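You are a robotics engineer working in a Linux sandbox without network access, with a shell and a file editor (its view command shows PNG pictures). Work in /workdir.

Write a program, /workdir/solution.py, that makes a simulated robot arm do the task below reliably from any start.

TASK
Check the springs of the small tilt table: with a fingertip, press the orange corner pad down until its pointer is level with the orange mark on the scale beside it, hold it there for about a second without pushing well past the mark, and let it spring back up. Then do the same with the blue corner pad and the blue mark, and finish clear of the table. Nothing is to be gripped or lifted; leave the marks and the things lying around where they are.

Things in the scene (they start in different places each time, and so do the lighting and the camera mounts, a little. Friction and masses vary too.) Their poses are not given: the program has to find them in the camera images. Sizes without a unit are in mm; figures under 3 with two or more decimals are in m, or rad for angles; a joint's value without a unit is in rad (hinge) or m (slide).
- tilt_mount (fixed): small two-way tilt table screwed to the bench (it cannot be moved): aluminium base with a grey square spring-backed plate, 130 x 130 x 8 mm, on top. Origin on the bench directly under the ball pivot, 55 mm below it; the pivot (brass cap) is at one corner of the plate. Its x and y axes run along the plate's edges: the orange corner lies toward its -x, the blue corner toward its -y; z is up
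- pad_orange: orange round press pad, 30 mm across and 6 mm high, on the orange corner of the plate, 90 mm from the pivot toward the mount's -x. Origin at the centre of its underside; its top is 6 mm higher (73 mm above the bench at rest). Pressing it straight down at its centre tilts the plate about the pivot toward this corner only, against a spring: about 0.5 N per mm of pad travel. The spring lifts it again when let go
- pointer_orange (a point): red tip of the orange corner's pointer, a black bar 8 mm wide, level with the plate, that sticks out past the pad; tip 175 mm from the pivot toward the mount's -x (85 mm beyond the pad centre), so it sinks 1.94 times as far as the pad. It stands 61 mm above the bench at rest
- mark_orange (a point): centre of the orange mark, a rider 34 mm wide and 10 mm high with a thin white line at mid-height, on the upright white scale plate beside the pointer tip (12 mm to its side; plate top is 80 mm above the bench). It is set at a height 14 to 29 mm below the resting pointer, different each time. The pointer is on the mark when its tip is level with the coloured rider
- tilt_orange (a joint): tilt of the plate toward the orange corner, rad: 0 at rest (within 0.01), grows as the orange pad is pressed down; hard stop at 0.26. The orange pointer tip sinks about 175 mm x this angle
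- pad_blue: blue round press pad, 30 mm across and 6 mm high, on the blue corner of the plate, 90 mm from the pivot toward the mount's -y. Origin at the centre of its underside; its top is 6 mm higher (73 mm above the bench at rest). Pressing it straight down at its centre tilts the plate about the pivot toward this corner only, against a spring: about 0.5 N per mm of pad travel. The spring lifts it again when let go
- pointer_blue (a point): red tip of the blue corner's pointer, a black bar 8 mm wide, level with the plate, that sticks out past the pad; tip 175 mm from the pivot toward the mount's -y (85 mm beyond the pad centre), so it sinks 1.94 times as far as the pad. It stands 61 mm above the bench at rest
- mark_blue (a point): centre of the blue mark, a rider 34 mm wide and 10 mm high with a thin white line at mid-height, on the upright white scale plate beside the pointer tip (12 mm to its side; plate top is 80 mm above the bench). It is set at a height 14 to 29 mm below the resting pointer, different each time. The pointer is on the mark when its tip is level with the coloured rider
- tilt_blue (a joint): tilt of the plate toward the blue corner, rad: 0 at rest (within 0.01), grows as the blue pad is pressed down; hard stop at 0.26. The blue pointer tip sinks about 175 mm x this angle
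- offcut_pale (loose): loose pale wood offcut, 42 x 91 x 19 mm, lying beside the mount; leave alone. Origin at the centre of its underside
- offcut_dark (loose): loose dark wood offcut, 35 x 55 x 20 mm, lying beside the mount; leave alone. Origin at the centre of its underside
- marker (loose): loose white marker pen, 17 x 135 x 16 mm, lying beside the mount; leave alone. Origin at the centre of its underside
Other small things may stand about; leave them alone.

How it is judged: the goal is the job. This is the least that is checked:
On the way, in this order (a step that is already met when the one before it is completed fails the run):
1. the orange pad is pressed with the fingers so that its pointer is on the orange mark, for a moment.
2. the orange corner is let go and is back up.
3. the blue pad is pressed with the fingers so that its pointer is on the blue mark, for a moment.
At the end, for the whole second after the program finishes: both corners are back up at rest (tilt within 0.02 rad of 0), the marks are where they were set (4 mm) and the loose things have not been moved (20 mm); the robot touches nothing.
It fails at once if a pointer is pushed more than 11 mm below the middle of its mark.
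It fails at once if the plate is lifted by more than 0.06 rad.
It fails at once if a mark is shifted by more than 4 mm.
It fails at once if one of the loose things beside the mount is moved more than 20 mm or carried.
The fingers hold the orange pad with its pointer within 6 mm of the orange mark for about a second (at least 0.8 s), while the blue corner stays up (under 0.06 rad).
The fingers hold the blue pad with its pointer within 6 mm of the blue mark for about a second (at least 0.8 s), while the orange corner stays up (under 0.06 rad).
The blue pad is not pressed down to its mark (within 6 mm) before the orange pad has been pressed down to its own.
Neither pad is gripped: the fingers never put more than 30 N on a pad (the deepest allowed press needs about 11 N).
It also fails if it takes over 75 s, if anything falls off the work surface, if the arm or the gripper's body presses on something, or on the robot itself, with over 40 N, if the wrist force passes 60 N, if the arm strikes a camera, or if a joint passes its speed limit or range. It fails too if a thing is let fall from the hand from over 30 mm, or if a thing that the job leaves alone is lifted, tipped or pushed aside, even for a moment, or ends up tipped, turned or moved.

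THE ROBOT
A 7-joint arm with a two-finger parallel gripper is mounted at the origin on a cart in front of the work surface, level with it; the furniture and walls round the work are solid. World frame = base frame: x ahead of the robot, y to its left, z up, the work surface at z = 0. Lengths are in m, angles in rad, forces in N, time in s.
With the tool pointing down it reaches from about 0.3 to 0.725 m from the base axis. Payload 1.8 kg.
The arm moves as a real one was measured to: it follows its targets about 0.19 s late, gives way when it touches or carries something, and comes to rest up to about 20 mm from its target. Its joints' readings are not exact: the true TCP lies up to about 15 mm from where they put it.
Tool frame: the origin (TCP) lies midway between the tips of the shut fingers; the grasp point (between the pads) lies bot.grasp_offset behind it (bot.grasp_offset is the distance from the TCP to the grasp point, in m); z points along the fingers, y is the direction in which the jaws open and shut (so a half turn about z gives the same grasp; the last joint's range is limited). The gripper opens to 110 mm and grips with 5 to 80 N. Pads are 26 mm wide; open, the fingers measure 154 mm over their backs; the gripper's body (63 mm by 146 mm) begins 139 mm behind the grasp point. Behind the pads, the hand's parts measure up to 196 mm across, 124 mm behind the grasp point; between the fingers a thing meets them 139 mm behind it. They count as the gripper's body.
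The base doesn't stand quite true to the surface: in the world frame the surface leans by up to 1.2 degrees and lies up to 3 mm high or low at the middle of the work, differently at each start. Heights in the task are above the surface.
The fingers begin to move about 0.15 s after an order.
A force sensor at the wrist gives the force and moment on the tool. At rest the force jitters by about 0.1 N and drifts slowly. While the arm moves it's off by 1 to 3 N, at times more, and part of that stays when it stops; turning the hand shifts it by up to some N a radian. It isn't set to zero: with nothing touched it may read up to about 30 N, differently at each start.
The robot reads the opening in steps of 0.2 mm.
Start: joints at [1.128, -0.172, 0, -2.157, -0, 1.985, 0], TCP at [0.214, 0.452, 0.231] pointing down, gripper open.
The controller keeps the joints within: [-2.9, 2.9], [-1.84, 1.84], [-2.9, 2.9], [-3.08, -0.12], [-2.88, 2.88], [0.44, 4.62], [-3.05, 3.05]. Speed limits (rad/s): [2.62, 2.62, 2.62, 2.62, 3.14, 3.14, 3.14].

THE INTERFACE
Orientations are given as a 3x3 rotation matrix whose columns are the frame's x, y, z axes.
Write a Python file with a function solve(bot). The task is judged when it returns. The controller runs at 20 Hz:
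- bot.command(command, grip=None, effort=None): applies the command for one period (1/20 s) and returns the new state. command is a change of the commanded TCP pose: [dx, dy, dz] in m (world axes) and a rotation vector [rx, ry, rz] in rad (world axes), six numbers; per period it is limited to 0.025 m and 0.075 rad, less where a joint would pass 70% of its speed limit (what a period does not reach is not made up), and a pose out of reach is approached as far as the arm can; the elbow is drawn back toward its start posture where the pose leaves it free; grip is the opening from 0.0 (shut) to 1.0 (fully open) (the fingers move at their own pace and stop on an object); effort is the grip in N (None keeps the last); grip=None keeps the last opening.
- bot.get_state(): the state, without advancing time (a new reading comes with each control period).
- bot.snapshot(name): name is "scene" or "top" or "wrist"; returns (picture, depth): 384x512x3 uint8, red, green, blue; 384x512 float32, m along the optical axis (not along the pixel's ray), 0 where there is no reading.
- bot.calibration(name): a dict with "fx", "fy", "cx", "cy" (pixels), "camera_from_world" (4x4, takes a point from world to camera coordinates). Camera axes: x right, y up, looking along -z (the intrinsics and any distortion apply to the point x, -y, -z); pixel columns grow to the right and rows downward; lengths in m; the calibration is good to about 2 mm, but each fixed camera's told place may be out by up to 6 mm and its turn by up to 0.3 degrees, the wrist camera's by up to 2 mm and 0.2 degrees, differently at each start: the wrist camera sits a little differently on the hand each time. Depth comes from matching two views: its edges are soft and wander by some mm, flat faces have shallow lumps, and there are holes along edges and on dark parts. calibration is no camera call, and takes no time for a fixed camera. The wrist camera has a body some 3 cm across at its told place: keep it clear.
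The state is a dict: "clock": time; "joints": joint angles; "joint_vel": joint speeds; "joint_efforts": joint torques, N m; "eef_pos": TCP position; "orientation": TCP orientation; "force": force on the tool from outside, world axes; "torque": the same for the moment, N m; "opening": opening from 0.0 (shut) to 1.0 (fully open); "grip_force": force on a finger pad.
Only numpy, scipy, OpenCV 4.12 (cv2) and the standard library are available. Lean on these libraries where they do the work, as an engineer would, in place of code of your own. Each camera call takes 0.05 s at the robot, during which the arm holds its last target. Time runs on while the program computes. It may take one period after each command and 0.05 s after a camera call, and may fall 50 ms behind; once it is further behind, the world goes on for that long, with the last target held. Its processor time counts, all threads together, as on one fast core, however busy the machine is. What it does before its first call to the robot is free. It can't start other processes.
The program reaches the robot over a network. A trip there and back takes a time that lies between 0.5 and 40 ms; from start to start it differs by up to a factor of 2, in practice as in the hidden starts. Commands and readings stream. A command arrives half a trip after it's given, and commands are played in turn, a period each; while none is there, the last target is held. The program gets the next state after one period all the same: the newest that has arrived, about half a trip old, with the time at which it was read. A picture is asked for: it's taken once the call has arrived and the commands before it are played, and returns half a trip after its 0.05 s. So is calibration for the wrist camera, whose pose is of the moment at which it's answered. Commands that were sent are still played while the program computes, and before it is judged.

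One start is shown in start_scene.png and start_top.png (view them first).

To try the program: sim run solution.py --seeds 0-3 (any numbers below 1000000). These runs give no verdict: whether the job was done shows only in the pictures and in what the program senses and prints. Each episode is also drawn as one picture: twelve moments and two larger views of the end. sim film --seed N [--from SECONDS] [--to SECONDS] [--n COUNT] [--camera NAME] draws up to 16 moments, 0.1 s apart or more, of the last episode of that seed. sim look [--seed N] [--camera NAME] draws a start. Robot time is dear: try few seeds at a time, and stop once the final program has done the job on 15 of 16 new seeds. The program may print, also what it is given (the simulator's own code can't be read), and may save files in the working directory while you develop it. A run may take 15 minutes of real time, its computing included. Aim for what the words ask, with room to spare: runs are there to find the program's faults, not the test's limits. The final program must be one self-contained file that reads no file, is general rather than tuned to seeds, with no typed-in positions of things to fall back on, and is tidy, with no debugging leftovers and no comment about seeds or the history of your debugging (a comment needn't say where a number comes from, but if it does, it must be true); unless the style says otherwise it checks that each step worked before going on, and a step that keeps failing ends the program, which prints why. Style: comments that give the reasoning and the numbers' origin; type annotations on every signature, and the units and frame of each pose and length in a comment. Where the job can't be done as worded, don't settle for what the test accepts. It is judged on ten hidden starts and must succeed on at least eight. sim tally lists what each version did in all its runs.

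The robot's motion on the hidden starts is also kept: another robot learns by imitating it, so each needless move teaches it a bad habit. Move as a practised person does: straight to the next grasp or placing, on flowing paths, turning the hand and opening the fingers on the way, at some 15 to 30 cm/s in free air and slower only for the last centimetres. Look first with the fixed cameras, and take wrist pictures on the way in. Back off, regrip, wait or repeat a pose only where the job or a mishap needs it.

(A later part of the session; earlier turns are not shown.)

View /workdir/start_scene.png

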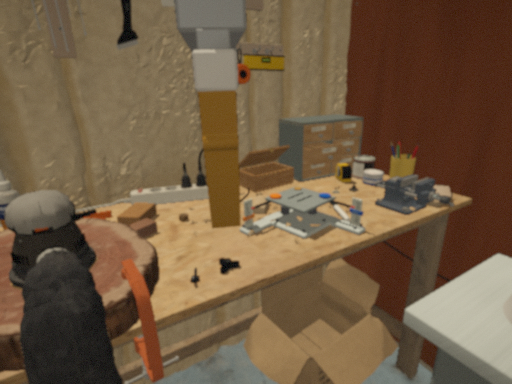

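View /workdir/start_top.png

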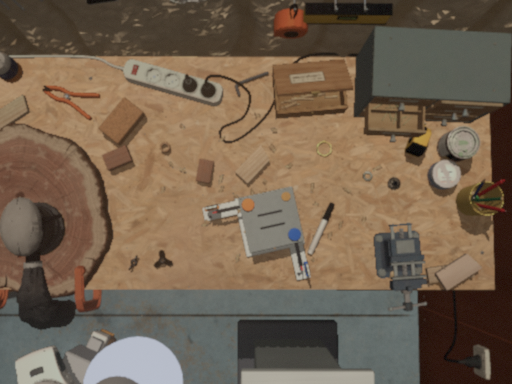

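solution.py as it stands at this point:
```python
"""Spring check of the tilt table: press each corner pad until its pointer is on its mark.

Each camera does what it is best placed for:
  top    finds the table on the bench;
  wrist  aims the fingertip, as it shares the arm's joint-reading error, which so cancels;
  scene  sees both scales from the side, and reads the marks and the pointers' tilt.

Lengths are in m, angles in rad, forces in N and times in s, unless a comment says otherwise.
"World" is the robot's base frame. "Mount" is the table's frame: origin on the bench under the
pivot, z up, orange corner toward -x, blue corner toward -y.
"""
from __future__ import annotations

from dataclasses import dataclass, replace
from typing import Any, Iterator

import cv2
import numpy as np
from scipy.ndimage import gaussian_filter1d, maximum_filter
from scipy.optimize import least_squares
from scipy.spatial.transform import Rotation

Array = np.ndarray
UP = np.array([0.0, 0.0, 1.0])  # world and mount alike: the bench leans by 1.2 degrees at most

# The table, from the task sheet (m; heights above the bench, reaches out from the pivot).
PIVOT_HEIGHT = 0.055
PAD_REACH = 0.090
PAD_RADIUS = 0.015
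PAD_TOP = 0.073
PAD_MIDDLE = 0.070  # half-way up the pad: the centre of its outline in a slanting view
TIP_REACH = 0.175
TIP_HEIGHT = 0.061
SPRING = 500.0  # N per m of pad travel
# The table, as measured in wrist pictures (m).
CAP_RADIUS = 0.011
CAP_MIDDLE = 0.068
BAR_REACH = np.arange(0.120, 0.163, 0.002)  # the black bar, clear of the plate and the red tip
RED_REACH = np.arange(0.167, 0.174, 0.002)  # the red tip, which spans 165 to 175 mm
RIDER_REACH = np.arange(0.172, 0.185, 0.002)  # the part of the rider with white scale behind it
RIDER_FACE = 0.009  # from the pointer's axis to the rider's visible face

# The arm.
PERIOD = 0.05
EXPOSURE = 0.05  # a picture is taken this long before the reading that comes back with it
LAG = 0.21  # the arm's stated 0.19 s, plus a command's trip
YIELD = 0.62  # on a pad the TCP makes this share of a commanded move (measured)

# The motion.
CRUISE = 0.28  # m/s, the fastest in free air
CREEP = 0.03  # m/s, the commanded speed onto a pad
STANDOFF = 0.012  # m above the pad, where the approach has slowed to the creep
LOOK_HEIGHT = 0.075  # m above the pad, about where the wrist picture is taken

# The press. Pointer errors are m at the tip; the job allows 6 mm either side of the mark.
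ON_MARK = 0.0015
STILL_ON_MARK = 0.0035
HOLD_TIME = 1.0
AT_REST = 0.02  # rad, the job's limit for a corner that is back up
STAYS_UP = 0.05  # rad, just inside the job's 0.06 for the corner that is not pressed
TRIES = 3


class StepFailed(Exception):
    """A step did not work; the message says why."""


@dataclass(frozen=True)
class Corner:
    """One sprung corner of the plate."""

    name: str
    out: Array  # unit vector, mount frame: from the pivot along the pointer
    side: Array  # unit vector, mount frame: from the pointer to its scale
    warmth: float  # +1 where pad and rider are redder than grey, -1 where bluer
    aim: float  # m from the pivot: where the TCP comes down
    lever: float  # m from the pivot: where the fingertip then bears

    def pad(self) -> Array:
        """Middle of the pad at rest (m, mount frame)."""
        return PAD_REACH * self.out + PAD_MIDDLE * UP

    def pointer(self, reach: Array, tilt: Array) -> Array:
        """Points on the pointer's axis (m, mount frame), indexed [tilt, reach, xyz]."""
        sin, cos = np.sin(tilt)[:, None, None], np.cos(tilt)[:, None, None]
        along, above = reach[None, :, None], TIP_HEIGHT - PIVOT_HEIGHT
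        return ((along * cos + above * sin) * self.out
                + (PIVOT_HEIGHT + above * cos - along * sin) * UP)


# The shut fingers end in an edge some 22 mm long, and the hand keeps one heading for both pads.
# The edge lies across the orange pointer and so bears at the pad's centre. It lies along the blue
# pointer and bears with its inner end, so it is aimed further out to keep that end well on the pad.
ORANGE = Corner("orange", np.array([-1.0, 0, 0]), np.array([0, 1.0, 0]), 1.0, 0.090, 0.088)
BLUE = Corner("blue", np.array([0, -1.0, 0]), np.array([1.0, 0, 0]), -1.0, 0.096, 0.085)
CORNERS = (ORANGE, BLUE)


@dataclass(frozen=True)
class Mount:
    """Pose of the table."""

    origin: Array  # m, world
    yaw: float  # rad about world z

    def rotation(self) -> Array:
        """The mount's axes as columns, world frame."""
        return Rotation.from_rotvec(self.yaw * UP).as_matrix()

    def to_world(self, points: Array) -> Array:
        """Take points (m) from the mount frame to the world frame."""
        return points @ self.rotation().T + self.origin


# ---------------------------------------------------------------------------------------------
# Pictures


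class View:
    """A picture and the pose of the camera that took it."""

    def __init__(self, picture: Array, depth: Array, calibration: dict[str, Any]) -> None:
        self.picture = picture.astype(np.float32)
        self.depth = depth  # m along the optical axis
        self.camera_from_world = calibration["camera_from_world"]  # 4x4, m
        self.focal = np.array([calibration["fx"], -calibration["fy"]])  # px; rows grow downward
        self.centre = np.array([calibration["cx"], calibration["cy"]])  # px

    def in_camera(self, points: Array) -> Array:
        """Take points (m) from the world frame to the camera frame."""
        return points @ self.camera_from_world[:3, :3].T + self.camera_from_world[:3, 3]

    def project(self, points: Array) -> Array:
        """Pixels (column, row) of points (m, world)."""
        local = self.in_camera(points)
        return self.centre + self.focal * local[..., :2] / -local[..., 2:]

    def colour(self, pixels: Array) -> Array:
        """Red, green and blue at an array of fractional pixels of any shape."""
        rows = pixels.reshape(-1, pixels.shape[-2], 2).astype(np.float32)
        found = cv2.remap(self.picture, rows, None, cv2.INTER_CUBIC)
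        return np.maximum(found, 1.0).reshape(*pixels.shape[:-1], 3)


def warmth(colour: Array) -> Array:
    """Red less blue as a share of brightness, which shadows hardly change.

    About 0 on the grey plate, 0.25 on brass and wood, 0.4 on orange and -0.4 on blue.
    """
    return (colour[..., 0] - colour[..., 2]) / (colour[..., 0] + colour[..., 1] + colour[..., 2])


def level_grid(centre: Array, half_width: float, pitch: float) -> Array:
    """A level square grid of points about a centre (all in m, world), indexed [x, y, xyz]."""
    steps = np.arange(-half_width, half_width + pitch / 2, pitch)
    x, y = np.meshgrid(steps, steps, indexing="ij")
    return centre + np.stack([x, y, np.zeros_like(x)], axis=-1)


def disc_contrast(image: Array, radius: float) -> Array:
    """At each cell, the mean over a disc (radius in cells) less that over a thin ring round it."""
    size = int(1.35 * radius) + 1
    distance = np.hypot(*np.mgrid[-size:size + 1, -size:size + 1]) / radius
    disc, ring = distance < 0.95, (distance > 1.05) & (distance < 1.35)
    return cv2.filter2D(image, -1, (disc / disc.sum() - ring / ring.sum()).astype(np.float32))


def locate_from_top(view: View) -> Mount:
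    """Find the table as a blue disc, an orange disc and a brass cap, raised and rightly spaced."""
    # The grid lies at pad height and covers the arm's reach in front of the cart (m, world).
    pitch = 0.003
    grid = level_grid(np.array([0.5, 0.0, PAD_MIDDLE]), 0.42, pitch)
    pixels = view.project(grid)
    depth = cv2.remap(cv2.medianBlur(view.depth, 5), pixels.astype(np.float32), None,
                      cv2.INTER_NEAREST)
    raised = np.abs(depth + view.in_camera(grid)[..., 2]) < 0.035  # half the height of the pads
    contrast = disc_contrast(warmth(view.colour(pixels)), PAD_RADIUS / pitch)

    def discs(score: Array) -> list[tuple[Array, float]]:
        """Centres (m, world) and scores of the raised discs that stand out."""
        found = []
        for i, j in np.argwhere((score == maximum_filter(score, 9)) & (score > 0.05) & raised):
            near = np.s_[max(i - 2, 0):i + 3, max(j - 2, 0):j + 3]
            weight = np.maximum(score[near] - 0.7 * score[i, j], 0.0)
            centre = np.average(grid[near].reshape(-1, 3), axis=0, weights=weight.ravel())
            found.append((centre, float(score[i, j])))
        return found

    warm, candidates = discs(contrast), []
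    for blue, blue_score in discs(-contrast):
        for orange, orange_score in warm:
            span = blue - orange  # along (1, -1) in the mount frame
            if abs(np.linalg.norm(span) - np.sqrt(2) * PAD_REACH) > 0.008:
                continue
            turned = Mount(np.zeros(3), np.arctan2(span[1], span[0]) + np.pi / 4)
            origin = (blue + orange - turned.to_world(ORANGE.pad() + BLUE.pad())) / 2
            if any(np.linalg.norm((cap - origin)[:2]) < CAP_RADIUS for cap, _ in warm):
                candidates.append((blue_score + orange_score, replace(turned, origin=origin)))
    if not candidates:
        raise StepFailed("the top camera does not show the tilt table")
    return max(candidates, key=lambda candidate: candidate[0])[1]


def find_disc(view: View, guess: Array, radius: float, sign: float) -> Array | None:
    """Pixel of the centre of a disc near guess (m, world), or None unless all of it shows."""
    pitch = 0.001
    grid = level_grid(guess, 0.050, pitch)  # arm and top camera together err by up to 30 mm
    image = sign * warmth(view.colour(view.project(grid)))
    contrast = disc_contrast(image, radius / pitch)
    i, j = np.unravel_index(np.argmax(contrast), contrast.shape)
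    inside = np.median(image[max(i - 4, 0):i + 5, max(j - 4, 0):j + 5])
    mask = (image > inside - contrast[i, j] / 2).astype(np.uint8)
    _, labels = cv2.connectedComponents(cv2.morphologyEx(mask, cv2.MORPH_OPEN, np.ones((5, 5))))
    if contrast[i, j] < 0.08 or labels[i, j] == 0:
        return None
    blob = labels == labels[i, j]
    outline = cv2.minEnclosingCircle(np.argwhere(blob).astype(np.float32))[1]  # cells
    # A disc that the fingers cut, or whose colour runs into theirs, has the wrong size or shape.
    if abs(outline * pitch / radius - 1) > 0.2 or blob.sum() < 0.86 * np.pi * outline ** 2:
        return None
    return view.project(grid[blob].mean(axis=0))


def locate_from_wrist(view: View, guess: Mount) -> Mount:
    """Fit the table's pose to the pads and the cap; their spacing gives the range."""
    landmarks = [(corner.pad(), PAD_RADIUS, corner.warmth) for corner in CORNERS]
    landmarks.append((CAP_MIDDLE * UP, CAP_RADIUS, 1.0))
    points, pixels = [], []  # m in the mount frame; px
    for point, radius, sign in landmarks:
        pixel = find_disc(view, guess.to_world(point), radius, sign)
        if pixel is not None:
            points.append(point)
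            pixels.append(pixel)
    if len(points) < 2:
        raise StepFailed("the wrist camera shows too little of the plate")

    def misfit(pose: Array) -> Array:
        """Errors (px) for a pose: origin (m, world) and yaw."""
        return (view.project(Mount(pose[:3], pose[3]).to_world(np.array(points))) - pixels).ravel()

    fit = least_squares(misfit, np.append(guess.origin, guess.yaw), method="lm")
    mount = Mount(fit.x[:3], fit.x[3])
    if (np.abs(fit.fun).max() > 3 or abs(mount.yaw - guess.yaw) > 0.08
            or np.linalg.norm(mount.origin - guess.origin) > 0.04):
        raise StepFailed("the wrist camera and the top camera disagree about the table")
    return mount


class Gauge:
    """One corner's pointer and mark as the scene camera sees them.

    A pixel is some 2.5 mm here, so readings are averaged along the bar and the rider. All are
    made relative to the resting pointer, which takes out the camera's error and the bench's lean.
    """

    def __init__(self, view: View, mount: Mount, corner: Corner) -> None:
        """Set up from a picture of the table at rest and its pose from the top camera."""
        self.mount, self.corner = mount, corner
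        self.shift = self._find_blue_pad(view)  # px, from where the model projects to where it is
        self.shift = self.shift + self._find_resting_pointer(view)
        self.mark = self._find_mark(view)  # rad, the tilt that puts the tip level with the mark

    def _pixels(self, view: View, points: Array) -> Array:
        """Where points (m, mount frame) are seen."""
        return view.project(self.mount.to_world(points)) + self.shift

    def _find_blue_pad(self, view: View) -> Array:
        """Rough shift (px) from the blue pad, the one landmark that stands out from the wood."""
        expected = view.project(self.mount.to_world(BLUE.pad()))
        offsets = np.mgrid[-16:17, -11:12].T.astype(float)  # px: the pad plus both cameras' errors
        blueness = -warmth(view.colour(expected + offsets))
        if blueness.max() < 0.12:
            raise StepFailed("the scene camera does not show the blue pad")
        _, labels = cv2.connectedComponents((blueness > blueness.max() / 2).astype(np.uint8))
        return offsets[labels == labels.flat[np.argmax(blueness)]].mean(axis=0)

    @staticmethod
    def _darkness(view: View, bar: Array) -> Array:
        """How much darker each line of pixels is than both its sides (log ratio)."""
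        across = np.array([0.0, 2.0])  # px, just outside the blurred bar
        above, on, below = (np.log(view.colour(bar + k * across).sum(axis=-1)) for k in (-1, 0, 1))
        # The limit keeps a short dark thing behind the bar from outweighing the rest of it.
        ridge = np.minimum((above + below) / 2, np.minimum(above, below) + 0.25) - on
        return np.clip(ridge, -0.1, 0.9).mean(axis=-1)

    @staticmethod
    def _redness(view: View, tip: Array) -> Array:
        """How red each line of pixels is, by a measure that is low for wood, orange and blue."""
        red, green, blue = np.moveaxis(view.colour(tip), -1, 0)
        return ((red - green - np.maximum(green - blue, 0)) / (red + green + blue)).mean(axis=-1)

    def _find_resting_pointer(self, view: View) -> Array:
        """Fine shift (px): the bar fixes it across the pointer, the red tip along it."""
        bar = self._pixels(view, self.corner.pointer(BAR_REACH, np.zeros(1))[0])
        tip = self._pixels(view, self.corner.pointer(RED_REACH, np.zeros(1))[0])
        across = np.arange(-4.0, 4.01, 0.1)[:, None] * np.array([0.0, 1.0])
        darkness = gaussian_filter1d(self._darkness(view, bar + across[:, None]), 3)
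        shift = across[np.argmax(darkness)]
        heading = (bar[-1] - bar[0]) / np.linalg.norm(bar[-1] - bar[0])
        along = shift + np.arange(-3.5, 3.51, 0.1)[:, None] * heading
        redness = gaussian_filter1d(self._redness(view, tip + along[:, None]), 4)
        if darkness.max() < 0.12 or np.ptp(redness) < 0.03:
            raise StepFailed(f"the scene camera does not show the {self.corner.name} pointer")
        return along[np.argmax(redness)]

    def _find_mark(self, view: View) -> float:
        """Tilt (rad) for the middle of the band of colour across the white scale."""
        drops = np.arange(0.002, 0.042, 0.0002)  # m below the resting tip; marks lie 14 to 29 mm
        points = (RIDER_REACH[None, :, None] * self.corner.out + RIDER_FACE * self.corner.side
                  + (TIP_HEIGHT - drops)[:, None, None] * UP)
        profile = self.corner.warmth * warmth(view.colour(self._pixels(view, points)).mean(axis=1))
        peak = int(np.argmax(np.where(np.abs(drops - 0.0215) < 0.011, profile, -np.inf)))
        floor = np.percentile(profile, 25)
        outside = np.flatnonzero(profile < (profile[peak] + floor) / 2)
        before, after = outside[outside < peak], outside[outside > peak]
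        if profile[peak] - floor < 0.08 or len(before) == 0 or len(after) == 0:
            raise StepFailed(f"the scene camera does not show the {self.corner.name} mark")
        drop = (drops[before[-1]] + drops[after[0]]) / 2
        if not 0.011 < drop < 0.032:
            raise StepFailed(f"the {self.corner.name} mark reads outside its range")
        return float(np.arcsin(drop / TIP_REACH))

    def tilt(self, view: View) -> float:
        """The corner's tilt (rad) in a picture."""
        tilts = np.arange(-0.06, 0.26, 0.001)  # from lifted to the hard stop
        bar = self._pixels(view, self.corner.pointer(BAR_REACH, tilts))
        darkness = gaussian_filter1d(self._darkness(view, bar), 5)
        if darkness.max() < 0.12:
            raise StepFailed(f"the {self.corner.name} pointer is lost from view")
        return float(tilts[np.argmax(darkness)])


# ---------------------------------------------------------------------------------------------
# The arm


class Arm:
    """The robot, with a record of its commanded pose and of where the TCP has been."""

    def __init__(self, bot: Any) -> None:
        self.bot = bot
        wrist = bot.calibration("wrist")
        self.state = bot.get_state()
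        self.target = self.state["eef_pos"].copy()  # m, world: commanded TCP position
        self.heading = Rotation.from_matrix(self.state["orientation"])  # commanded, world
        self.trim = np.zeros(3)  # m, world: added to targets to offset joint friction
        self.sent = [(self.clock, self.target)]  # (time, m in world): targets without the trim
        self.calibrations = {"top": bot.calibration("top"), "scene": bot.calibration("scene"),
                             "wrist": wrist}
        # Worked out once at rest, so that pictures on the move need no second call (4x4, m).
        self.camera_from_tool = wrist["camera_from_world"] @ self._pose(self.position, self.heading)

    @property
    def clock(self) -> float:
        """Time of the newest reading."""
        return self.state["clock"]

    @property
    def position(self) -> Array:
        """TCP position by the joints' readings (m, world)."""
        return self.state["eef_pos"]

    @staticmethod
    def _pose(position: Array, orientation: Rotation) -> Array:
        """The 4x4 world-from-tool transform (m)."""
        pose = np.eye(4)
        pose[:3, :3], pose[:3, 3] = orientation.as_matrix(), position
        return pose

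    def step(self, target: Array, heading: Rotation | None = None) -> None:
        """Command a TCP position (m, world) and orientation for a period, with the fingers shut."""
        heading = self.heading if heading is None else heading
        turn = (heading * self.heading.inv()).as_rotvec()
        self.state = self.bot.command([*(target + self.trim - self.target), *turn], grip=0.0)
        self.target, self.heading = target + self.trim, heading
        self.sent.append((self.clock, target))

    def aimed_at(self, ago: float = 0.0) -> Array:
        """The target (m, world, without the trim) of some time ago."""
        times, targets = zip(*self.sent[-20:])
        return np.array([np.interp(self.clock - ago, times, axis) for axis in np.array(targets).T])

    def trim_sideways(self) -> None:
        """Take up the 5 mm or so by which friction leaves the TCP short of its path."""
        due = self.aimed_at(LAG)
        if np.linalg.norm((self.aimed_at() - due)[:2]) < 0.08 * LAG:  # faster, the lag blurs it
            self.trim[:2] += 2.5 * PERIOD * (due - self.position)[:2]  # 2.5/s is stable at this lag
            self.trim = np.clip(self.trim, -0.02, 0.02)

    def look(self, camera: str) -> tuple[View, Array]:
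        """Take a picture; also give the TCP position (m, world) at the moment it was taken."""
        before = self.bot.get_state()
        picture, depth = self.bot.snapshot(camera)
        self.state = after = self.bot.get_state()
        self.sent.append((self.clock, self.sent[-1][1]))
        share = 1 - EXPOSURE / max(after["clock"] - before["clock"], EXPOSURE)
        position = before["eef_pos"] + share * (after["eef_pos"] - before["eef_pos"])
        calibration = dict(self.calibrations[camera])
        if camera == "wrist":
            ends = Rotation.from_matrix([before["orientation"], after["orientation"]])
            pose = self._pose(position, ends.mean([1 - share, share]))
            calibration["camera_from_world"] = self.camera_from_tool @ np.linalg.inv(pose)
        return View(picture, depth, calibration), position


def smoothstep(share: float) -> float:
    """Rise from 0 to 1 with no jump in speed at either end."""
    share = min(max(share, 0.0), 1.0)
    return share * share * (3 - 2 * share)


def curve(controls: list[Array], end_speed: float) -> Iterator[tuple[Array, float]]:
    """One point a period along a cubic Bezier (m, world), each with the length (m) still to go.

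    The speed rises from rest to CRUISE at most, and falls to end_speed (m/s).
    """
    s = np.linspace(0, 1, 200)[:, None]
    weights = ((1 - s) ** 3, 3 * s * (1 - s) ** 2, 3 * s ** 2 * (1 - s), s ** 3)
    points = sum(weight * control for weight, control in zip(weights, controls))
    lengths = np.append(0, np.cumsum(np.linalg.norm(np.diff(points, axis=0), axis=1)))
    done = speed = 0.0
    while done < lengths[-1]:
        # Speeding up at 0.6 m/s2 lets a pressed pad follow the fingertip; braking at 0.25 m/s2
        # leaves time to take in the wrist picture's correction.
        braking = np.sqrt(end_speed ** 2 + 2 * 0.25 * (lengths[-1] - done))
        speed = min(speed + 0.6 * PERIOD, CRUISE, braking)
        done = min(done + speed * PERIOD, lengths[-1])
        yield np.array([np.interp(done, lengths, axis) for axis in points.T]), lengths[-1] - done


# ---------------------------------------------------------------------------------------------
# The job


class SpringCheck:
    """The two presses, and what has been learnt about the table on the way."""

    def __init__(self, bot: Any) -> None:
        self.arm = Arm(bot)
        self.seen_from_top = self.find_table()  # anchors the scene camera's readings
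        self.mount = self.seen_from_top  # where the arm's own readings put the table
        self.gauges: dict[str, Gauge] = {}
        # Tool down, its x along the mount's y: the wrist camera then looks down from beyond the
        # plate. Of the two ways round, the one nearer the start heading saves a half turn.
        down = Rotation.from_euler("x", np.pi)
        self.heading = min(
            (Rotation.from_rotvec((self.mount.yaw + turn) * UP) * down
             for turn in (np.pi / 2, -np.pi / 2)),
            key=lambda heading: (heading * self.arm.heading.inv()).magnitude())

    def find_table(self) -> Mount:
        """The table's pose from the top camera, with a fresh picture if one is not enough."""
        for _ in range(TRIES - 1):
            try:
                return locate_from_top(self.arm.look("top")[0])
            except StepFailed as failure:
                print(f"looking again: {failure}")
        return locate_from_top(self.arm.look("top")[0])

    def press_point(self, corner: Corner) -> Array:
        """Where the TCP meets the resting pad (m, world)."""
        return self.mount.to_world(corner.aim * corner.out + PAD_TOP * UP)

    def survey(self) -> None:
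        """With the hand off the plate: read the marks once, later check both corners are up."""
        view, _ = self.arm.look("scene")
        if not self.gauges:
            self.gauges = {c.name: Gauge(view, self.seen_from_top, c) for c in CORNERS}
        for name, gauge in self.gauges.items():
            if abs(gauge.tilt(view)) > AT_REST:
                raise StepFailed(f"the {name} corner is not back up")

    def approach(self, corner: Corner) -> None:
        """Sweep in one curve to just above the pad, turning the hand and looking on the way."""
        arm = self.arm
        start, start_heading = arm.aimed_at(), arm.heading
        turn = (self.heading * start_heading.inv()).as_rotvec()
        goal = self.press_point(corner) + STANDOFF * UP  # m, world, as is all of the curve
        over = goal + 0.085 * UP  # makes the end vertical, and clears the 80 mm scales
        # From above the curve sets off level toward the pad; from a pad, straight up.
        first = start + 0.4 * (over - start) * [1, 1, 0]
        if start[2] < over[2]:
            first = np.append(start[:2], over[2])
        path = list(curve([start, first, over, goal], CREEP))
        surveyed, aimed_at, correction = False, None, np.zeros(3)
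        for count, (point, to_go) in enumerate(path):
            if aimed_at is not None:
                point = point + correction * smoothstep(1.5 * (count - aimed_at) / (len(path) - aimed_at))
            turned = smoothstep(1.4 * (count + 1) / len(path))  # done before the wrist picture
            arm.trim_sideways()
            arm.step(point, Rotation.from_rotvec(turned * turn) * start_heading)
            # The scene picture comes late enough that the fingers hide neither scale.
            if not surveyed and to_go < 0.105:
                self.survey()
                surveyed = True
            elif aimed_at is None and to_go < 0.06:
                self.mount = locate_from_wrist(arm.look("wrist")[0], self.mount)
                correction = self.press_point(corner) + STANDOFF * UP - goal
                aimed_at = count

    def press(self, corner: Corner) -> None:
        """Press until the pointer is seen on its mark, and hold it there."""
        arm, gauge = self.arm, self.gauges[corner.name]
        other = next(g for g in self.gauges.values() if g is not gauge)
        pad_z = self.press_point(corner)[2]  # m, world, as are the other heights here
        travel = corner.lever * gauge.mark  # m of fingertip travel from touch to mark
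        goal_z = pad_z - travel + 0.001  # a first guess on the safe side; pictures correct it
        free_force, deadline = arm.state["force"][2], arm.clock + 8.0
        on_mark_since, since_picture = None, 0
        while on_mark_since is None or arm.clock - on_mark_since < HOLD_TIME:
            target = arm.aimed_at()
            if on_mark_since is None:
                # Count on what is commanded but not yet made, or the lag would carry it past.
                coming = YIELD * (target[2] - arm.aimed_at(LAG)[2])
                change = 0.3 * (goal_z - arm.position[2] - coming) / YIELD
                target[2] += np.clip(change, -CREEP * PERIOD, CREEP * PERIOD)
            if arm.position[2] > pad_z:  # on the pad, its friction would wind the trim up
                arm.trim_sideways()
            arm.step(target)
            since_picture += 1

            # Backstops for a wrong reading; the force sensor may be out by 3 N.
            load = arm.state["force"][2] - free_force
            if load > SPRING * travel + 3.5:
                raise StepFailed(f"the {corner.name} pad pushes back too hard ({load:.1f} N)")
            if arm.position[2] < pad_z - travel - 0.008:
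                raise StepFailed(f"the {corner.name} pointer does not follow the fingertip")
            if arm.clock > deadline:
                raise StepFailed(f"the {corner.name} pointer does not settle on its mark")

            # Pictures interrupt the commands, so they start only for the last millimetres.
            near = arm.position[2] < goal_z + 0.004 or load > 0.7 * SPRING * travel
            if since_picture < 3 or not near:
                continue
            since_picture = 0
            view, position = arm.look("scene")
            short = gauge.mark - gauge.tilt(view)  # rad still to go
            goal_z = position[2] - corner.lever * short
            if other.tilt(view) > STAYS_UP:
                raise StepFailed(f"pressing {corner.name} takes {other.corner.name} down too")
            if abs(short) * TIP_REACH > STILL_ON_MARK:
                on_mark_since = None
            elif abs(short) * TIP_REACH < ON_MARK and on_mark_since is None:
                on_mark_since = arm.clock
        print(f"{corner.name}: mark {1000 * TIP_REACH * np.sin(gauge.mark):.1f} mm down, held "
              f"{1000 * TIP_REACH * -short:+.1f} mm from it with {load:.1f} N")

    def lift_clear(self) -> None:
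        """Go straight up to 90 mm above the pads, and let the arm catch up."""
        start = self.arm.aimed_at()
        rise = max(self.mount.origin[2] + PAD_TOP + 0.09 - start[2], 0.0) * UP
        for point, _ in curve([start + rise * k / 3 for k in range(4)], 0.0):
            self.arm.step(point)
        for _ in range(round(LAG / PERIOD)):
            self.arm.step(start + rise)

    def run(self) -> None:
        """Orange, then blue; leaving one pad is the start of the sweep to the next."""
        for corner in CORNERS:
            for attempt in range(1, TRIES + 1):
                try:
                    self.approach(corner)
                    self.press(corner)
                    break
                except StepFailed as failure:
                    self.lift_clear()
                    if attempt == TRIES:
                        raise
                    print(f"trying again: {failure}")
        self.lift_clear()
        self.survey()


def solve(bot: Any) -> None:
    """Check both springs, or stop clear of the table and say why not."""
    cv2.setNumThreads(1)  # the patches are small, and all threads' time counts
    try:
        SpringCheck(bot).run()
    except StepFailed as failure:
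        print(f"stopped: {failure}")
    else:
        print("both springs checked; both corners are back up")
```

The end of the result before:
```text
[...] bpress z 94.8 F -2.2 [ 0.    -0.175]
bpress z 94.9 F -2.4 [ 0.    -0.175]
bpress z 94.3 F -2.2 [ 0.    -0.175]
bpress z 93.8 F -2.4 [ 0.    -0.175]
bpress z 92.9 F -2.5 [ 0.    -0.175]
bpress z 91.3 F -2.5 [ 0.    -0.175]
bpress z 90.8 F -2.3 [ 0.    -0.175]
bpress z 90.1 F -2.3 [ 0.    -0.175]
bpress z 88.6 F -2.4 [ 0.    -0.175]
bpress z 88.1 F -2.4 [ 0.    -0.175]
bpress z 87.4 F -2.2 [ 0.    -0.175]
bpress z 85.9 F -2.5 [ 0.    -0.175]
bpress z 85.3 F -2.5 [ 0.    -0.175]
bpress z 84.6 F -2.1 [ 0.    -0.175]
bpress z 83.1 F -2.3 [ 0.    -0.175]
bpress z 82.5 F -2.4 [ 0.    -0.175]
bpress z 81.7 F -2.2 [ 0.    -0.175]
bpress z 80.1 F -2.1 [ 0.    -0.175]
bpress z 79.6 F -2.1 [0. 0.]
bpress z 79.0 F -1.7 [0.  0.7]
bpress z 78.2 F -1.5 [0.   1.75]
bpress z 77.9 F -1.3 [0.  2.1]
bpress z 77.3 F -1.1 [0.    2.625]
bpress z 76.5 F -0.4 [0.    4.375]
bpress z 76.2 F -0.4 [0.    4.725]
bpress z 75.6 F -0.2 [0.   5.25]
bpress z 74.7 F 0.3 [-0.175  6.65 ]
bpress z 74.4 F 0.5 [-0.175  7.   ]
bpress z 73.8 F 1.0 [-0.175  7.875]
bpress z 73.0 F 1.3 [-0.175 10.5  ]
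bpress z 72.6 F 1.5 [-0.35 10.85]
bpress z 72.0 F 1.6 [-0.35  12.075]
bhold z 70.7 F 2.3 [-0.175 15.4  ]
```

```bash
cd /workdir; python3 - <<'E'
s=open('solution.py').read()
s=s.replace("""    lever: float  # m from the pivot: where the fingertip then bears
""","")
s=s.replace("0.090, 0.088)","0.090)").replace("0.096, 0.085)","0.096)")
s=s.replace("""YIELD = 0.62""","""TRAVEL = 0.100  # m of TCP travel by the joints' readings per rad of tilt, flex included (measured)
YIELD = 0.62""")
s=s.replace("corner.lever","TRAVEL")
open('solution.py','w').write(s)
E
cat > tail.py <<'E'

_solve=solve
class Proxy:
    def __init__(s,b): s.b=b;s.L=[];s.I=[];s.grasp_offset=b.grasp_offset
    def command(s,c,**k):
        r=s.b.command(c,**k);s.L.append((np.array(c),r));return r
    def get_state(s): return s.b.get_state()
    def calibration(s,n): return s.b.calibration(n)
    def snapshot(s,n): return s.b.snapshot(n)
def solve(bot):
    import pickle,time
    p=Proxy(bot);ol=Arm.look;op=SpringCheck.press;M=[]
    def look(a,n):
        v,pos=ol(a,n);p.I.append((n,a.clock,v,pos));return v,pos
    def press(j,c):
        t=j.arm.clock;op(j,c);M.append((c.name,t,j.arm.clock,j.mount.origin,j.mount.yaw,j.press_point(c),j.arm.position))
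        if EXTRA: j.arm.look('wrist')
    Arm.look=look;SpringCheck.press=press
    _solve(p)
    I=[(n,t,cv2.imencode('.png',v.picture.astype('u1'),[cv2.IMWRITE_PNG_COMPRESSION,1])[1] if n!='scene' else v.picture.astype('u1'),v.depth if n!='scene' else None,dict(camera_from_world=v.camera_from_world,fx=v.focal[0],fy=-v.focal[1],cx=v.centre[0],cy=v.centre[1]),pos) for n,t,v,pos in p.I[:80]]
    k='r/%d.pkl'%(time.time()*1000%1e8);print(k)
    pickle.dump((p.L,I,M),open(k,'wb'))
E
mkdir -p r; (cat solution.py; echo EXTRA=1; cat tail.py) > dbg.py; sim run dbg.py --seeds 0-2
```

```text
seed 0: ran (12.89 s, 0.12 s of it while the program computed)
  peaks (forces smoothed over 0.04 s; joint_speed as a share of its limit): {'wrist_N': 7.9, 'joint_speed': 0.23}
  printed:
    orange: mark 22.0 mm down, held +1.7 mm from it with 5.9 N
    blue: mark 28.9 mm down, held +0.2 mm from it with 7.7 N
    both springs checked; both corners are back up
    r/16232186.pkl
seed 1: ran (13.51 s, 0.09 s of it while the program computed)
  peaks (forces smoothed over 0.04 s; joint_speed as a share of its limit): {'wrist_N': 7.68, 'joint_speed': 0.21}
  printed:
    orange: mark 23.5 mm down, held +0.1 mm from it with 5.6 N
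    blue: mark 26.0 mm down, held -0.4 mm from it with 7.4 N
    both springs checked; both corners are back up
    r/16233324.pkl
seed 2: ran (12.12 s, 0.09 s of it while the program computed)
  peaks (forces smoothed over 0.04 s; joint_speed as a share of its limit): {'wrist_N': 6.29, 'joint_speed': 0.26}
  printed:
    orange: mark 23.0 mm down, held +0.2 mm from it with 6.4 N
    blue: mark 17.1 mm down, held -0.5 mm from it with 5.4 N
    both springs checked; both corners are back up
    r/16239347.pkl
seed 0 drawn, picture: /workdir/pics/film_11_0.png
seed 1 drawn, picture: /workdir/pics/film_11_1.png
seed 2 drawn, picture: /workdir/pics/film_11_2.png
3 run
```

```bash
cd /workdir; cat > an.py <<'E'
import numpy as np,pickle,sys,cv2
from solution import *
np.set_printoptions(precision=1,suppress=True,linewidth=150)
T=[];W=[];PL=[]
for f in sys.argv[2:]:
    L,I,M=pickle.load(open(f,'rb'));print(f)
    V=lambda r:View(r[2] if r[0]=='scene' else cv2.imdecode(r[2],1),r[3],r[4])
    m=locate_from_top(V(I[0]));S=[r for r in I if r[0]=='scene'];G=[Gauge(V(S[0]),m,c) for c in CORNERS]
    for nm,t0,t1,o,y,pp,pos in M:
        print(' ',nm,'t %.1f %.1f'%(t0,t1),'wrist-top',(o-m.origin)*1e3,'end-aim',(pos-pp)*1e3)
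    if sys.argv[1]=='v':
        for r in I:
            print('   %s %.2f'%r[:2],r[5]*1e3,np.array([g.tilt(V(r))*175 for g in G]) if r[0]=='scene' else '')
    row=[]
    for k,g in enumerate(G):
        h=[r for r in S if r[1]<=M[k][2]+.01][-1]
        for r in(S[0],h):
            v=V(r);c=g._pixels(v,g.corner.pointer(np.array([.155]),np.array([.05]))[0])[0].round().astype(int)
            a=cv2.resize(r[2][c[1]-16:c[1]+16,c[0]-22:c[0]+22],None,fx=7,fy=7,interpolation=cv2.INTER_CUBIC)
            pts=list(g._pixels(v,g.corner.pointer(np.array([.12,.145,.175]),np.array([g.tilt(v)]))[0]))+[g._pixels(v,x*g.corner.out+.009*g.corner.side+(.061-.175*np.sin(g.mark))*UP) for x in(.158,.175,.192)]
            for p in pts:cv2.circle(a,tuple(((p-c+[22.5,16.5])*7).astype(int).tolist()),1,(0,255,0),-1)
            row.append(a)
    T.append(np.hstack(row));W.append(np.hstack([cv2.imdecode(r[2],1) for r in I if r[0]=='wrist'][:4]))
    a=np.full((260,1500,3),255,'u1');t=np.array([s['clock'] for _,s in L]);P=np.array([s['eef_pos'] for _,s in L]);F=np.array([s['force'][2] for _,s in L])
    sp=np.linalg.norm(np.gradient(P,t,axis=0),axis=1)
    for y,col in((sp*700,(255,0,0)),((P[:,2]-.05)*1400,(0,0,255)),((F-F[0])*15+30,(0,160,0))):
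        cv2.polylines(a,[np.c_[t*100,255-y].astype('i4')],False,col)
    PL.append(a)
cv2.imwrite('s.png',np.vstack(T)[...,::-1]);cv2.imwrite('t.png',np.vstack(W)[...,::-1]);cv2.imwrite('dd.png',np.vstack(PL)[...,::-1])
E
python3 an.py v r/*.pkl
```

View /workdir/s.png

View /workdir/t.png

View /workdir/dd.png

```text
r/16232186.pkl
  orange t 2.8 5.3 wrist-top [ 4.1 -3.8  6.8] end-aim [  3.    4.1 -11.5]
  blue t 7.0 10.0 wrist-top [ 5.8 -4.6  8.8] end-aim [ -3.6  -1.4 -19.4]
   top 0.10 [214.1 451.4 228.3] 
   scene 1.98 [492.6 188.6 168.2] [0.2 0.2]
   wrist 2.27 [530.1 155.6 144.7] 
   scene 4.00 [590.  124.7  71.4] [18.7 -1.2]
   scene 4.23 [590.1 125.   69.2] [22.4 -1.4]
   scene 4.47 [590.1 125.   68.9] [22.8 -1.4]
   scene 4.70 [590.1 125.1  68.7] [23.3 -1.4]
   scene 4.93 [590.1 125.1  68.6] [23.6 -1.4]
   scene 5.17 [590.2 125.1  68.4] [23.8 -1.4]
   wrist 5.35 [590.2 125.1  68.3] 
   scene 6.08 [589.6 111.7 112.7] [0.2 0.2]
   wrist 6.42 [555.1  70.  152. ] 
   scene 8.30 [494.4  23.5  69.2] [ 0.2 17.3]
   scene 8.53 [494.3  23.5  66.9] [ 0.2 20.8]
   scene 8.77 [494.2  23.5  64.5] [ 0.4 24.9]
   scene 9.00 [494.2  23.5  62.8] [ 0.4 28.4]
   scene 9.23 [494.2  23.5  62.5] [ 0.4 29.2]
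   scene 9.47 [494.2  23.6  62.5] [ 0.4 29.2]
   scene 9.70 [494.2  23.6  62.5] [ 0.4 29.1]
   scene 9.93 [494.2  23.6  62.5] [ 0.4 29.2]
   wrist 10.12 [494.2  23.6  62.5] 
   scene 11.45 [504.6  26.9 165.3] [0.2 1.1]
r/16233324.pkl
  orange t 2.8 6.0 wrist-top [11.5 -9.2  8.7] end-aim [  3.2   3.8 -17. ]
  blue t 7.7 10.7 wrist-top [ 13.2 -11.2   7.6] end-aim [ -3.4  -2.4 -16.7]
   top 0.10 [214.1 451.4 228.3] 
   scene 1.93 [461.6 178.4 172. ] [ 0.  -0.2]
   wrist 2.27 [502.2 133.6 145.9] 
   scene 3.90 [567.3  90.7  72.3] [12.3 -1.2]
   scene 4.23 [567.6  91.1  69.4] [16.8 -1.6]
   scene 4.47 [567.7  91.3  66.9] [20.3 -1.7]
   scene 4.70 [567.7  91.4  66. ] [21.9 -1.7]
   scene 4.93 [567.8  91.5  65.5] [22.8 -1.9]
   scene 5.17 [567.8  91.5  65.2] [23.3 -1.9]
   scene 5.40 [567.8  91.5  65.1] [23.3 -1.9]
   scene 5.63 [567.8  91.5  64.9] [23.6 -1.9]
   scene 5.87 [567.8  91.5  64.8] [23.6 -1.9]
   wrist 6.05 [567.8  91.6  64.7] 
   scene 6.83 [565.4  71.3 118.8] [ 0.  -0.2]
   wrist 7.12 [541.4  27.9 154.3] 
   scene 8.95 [486.3 -23.2  69.4] [ 0.5 16.5]
   scene 9.18 [486.2 -23.3  67.1] [ 0.7 20.3]
   scene 9.42 [486.1 -23.3  65.2] [ 0.9 23.3]
   scene 9.65 [486.  -23.3  64.2] [ 0.9 25. ]
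   scene 9.88 [486.  -23.3  63.9] [ 0.9 25.6]
   scene 10.12 [486.  -23.3  63.9] [ 0.9 25.6]
   scene 10.35 [486.  -23.3  63.9] [ 0.9 25.7]
   scene 10.58 [486.  -23.3  63.9] [ 0.9 25.7]
   wrist 10.77 [486.  -23.3  63.9] 
   scene 12.10 [497.7 -20.5 164.1] [ 0.  -0.2]
r/16239347.pkl
  orange t 2.7 5.0 wrist-top [ 2.3 -4.5  2.4] end-aim [  2.5   3.9 -10.5]
  blue t 6.7 9.4 wrist-top [ 2.8 -5.4  4.3] end-aim [ -2.8  -1.5 -11.5]
   top 0.09 [214.1 451.4 228.3] 
   scene 1.92 [483.7 199.3 169.1] [ 0.  -0.2]
   wrist 2.19 [521.4 165.6 145.8] 
   scene 3.82 [579.6 134.   69.1] [15.9 -2.6]
   scene 4.04 [579.8 134.4  65.9] [21.7 -2.8]
   scene 4.27 [579.8 134.4  65.5] [22.4 -2.8]
   scene 4.49 [579.8 134.4  65.3] [22.8 -2.8]
   scene 4.72 [579.8 134.5  65.1] [23.1 -2.8]
   scene 4.94 [579.8 134.5  64.9] [23.3 -2.8]
   wrist 5.12 [579.8 134.6  64.8] 
   scene 5.84 [577.9 125.1 108.3] [ 0.  -0.2]
   wrist 6.17 [536.2  92.6 147.5] 
   scene 7.69 [467.4  52.7  71.2] [0.4 7. ]
   scene 7.92 [467.2  52.7  68.5] [ 0.2 11.9]
   scene 8.14 [467.1  52.7  67.1] [ 0.2 14.4]
   scene 8.37 [467.   52.8  66.1] [ 0.2 16.1]
   scene 8.59 [467.   52.8  65.8] [ 0.2 16.6]
   scene 8.82 [467.   52.7  65.8] [ 0.2 16.5]
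   scene 9.04 [467.   52.7  65.8] [ 0.2 16.5]
   scene 9.27 [467.   52.7  65.8] [ 0.2 16.6]
   wrist 9.44 [467.   52.7  65.8] 
   scene 10.72 [476.4  55.4 161. ] [ 0.  -0.5]
```

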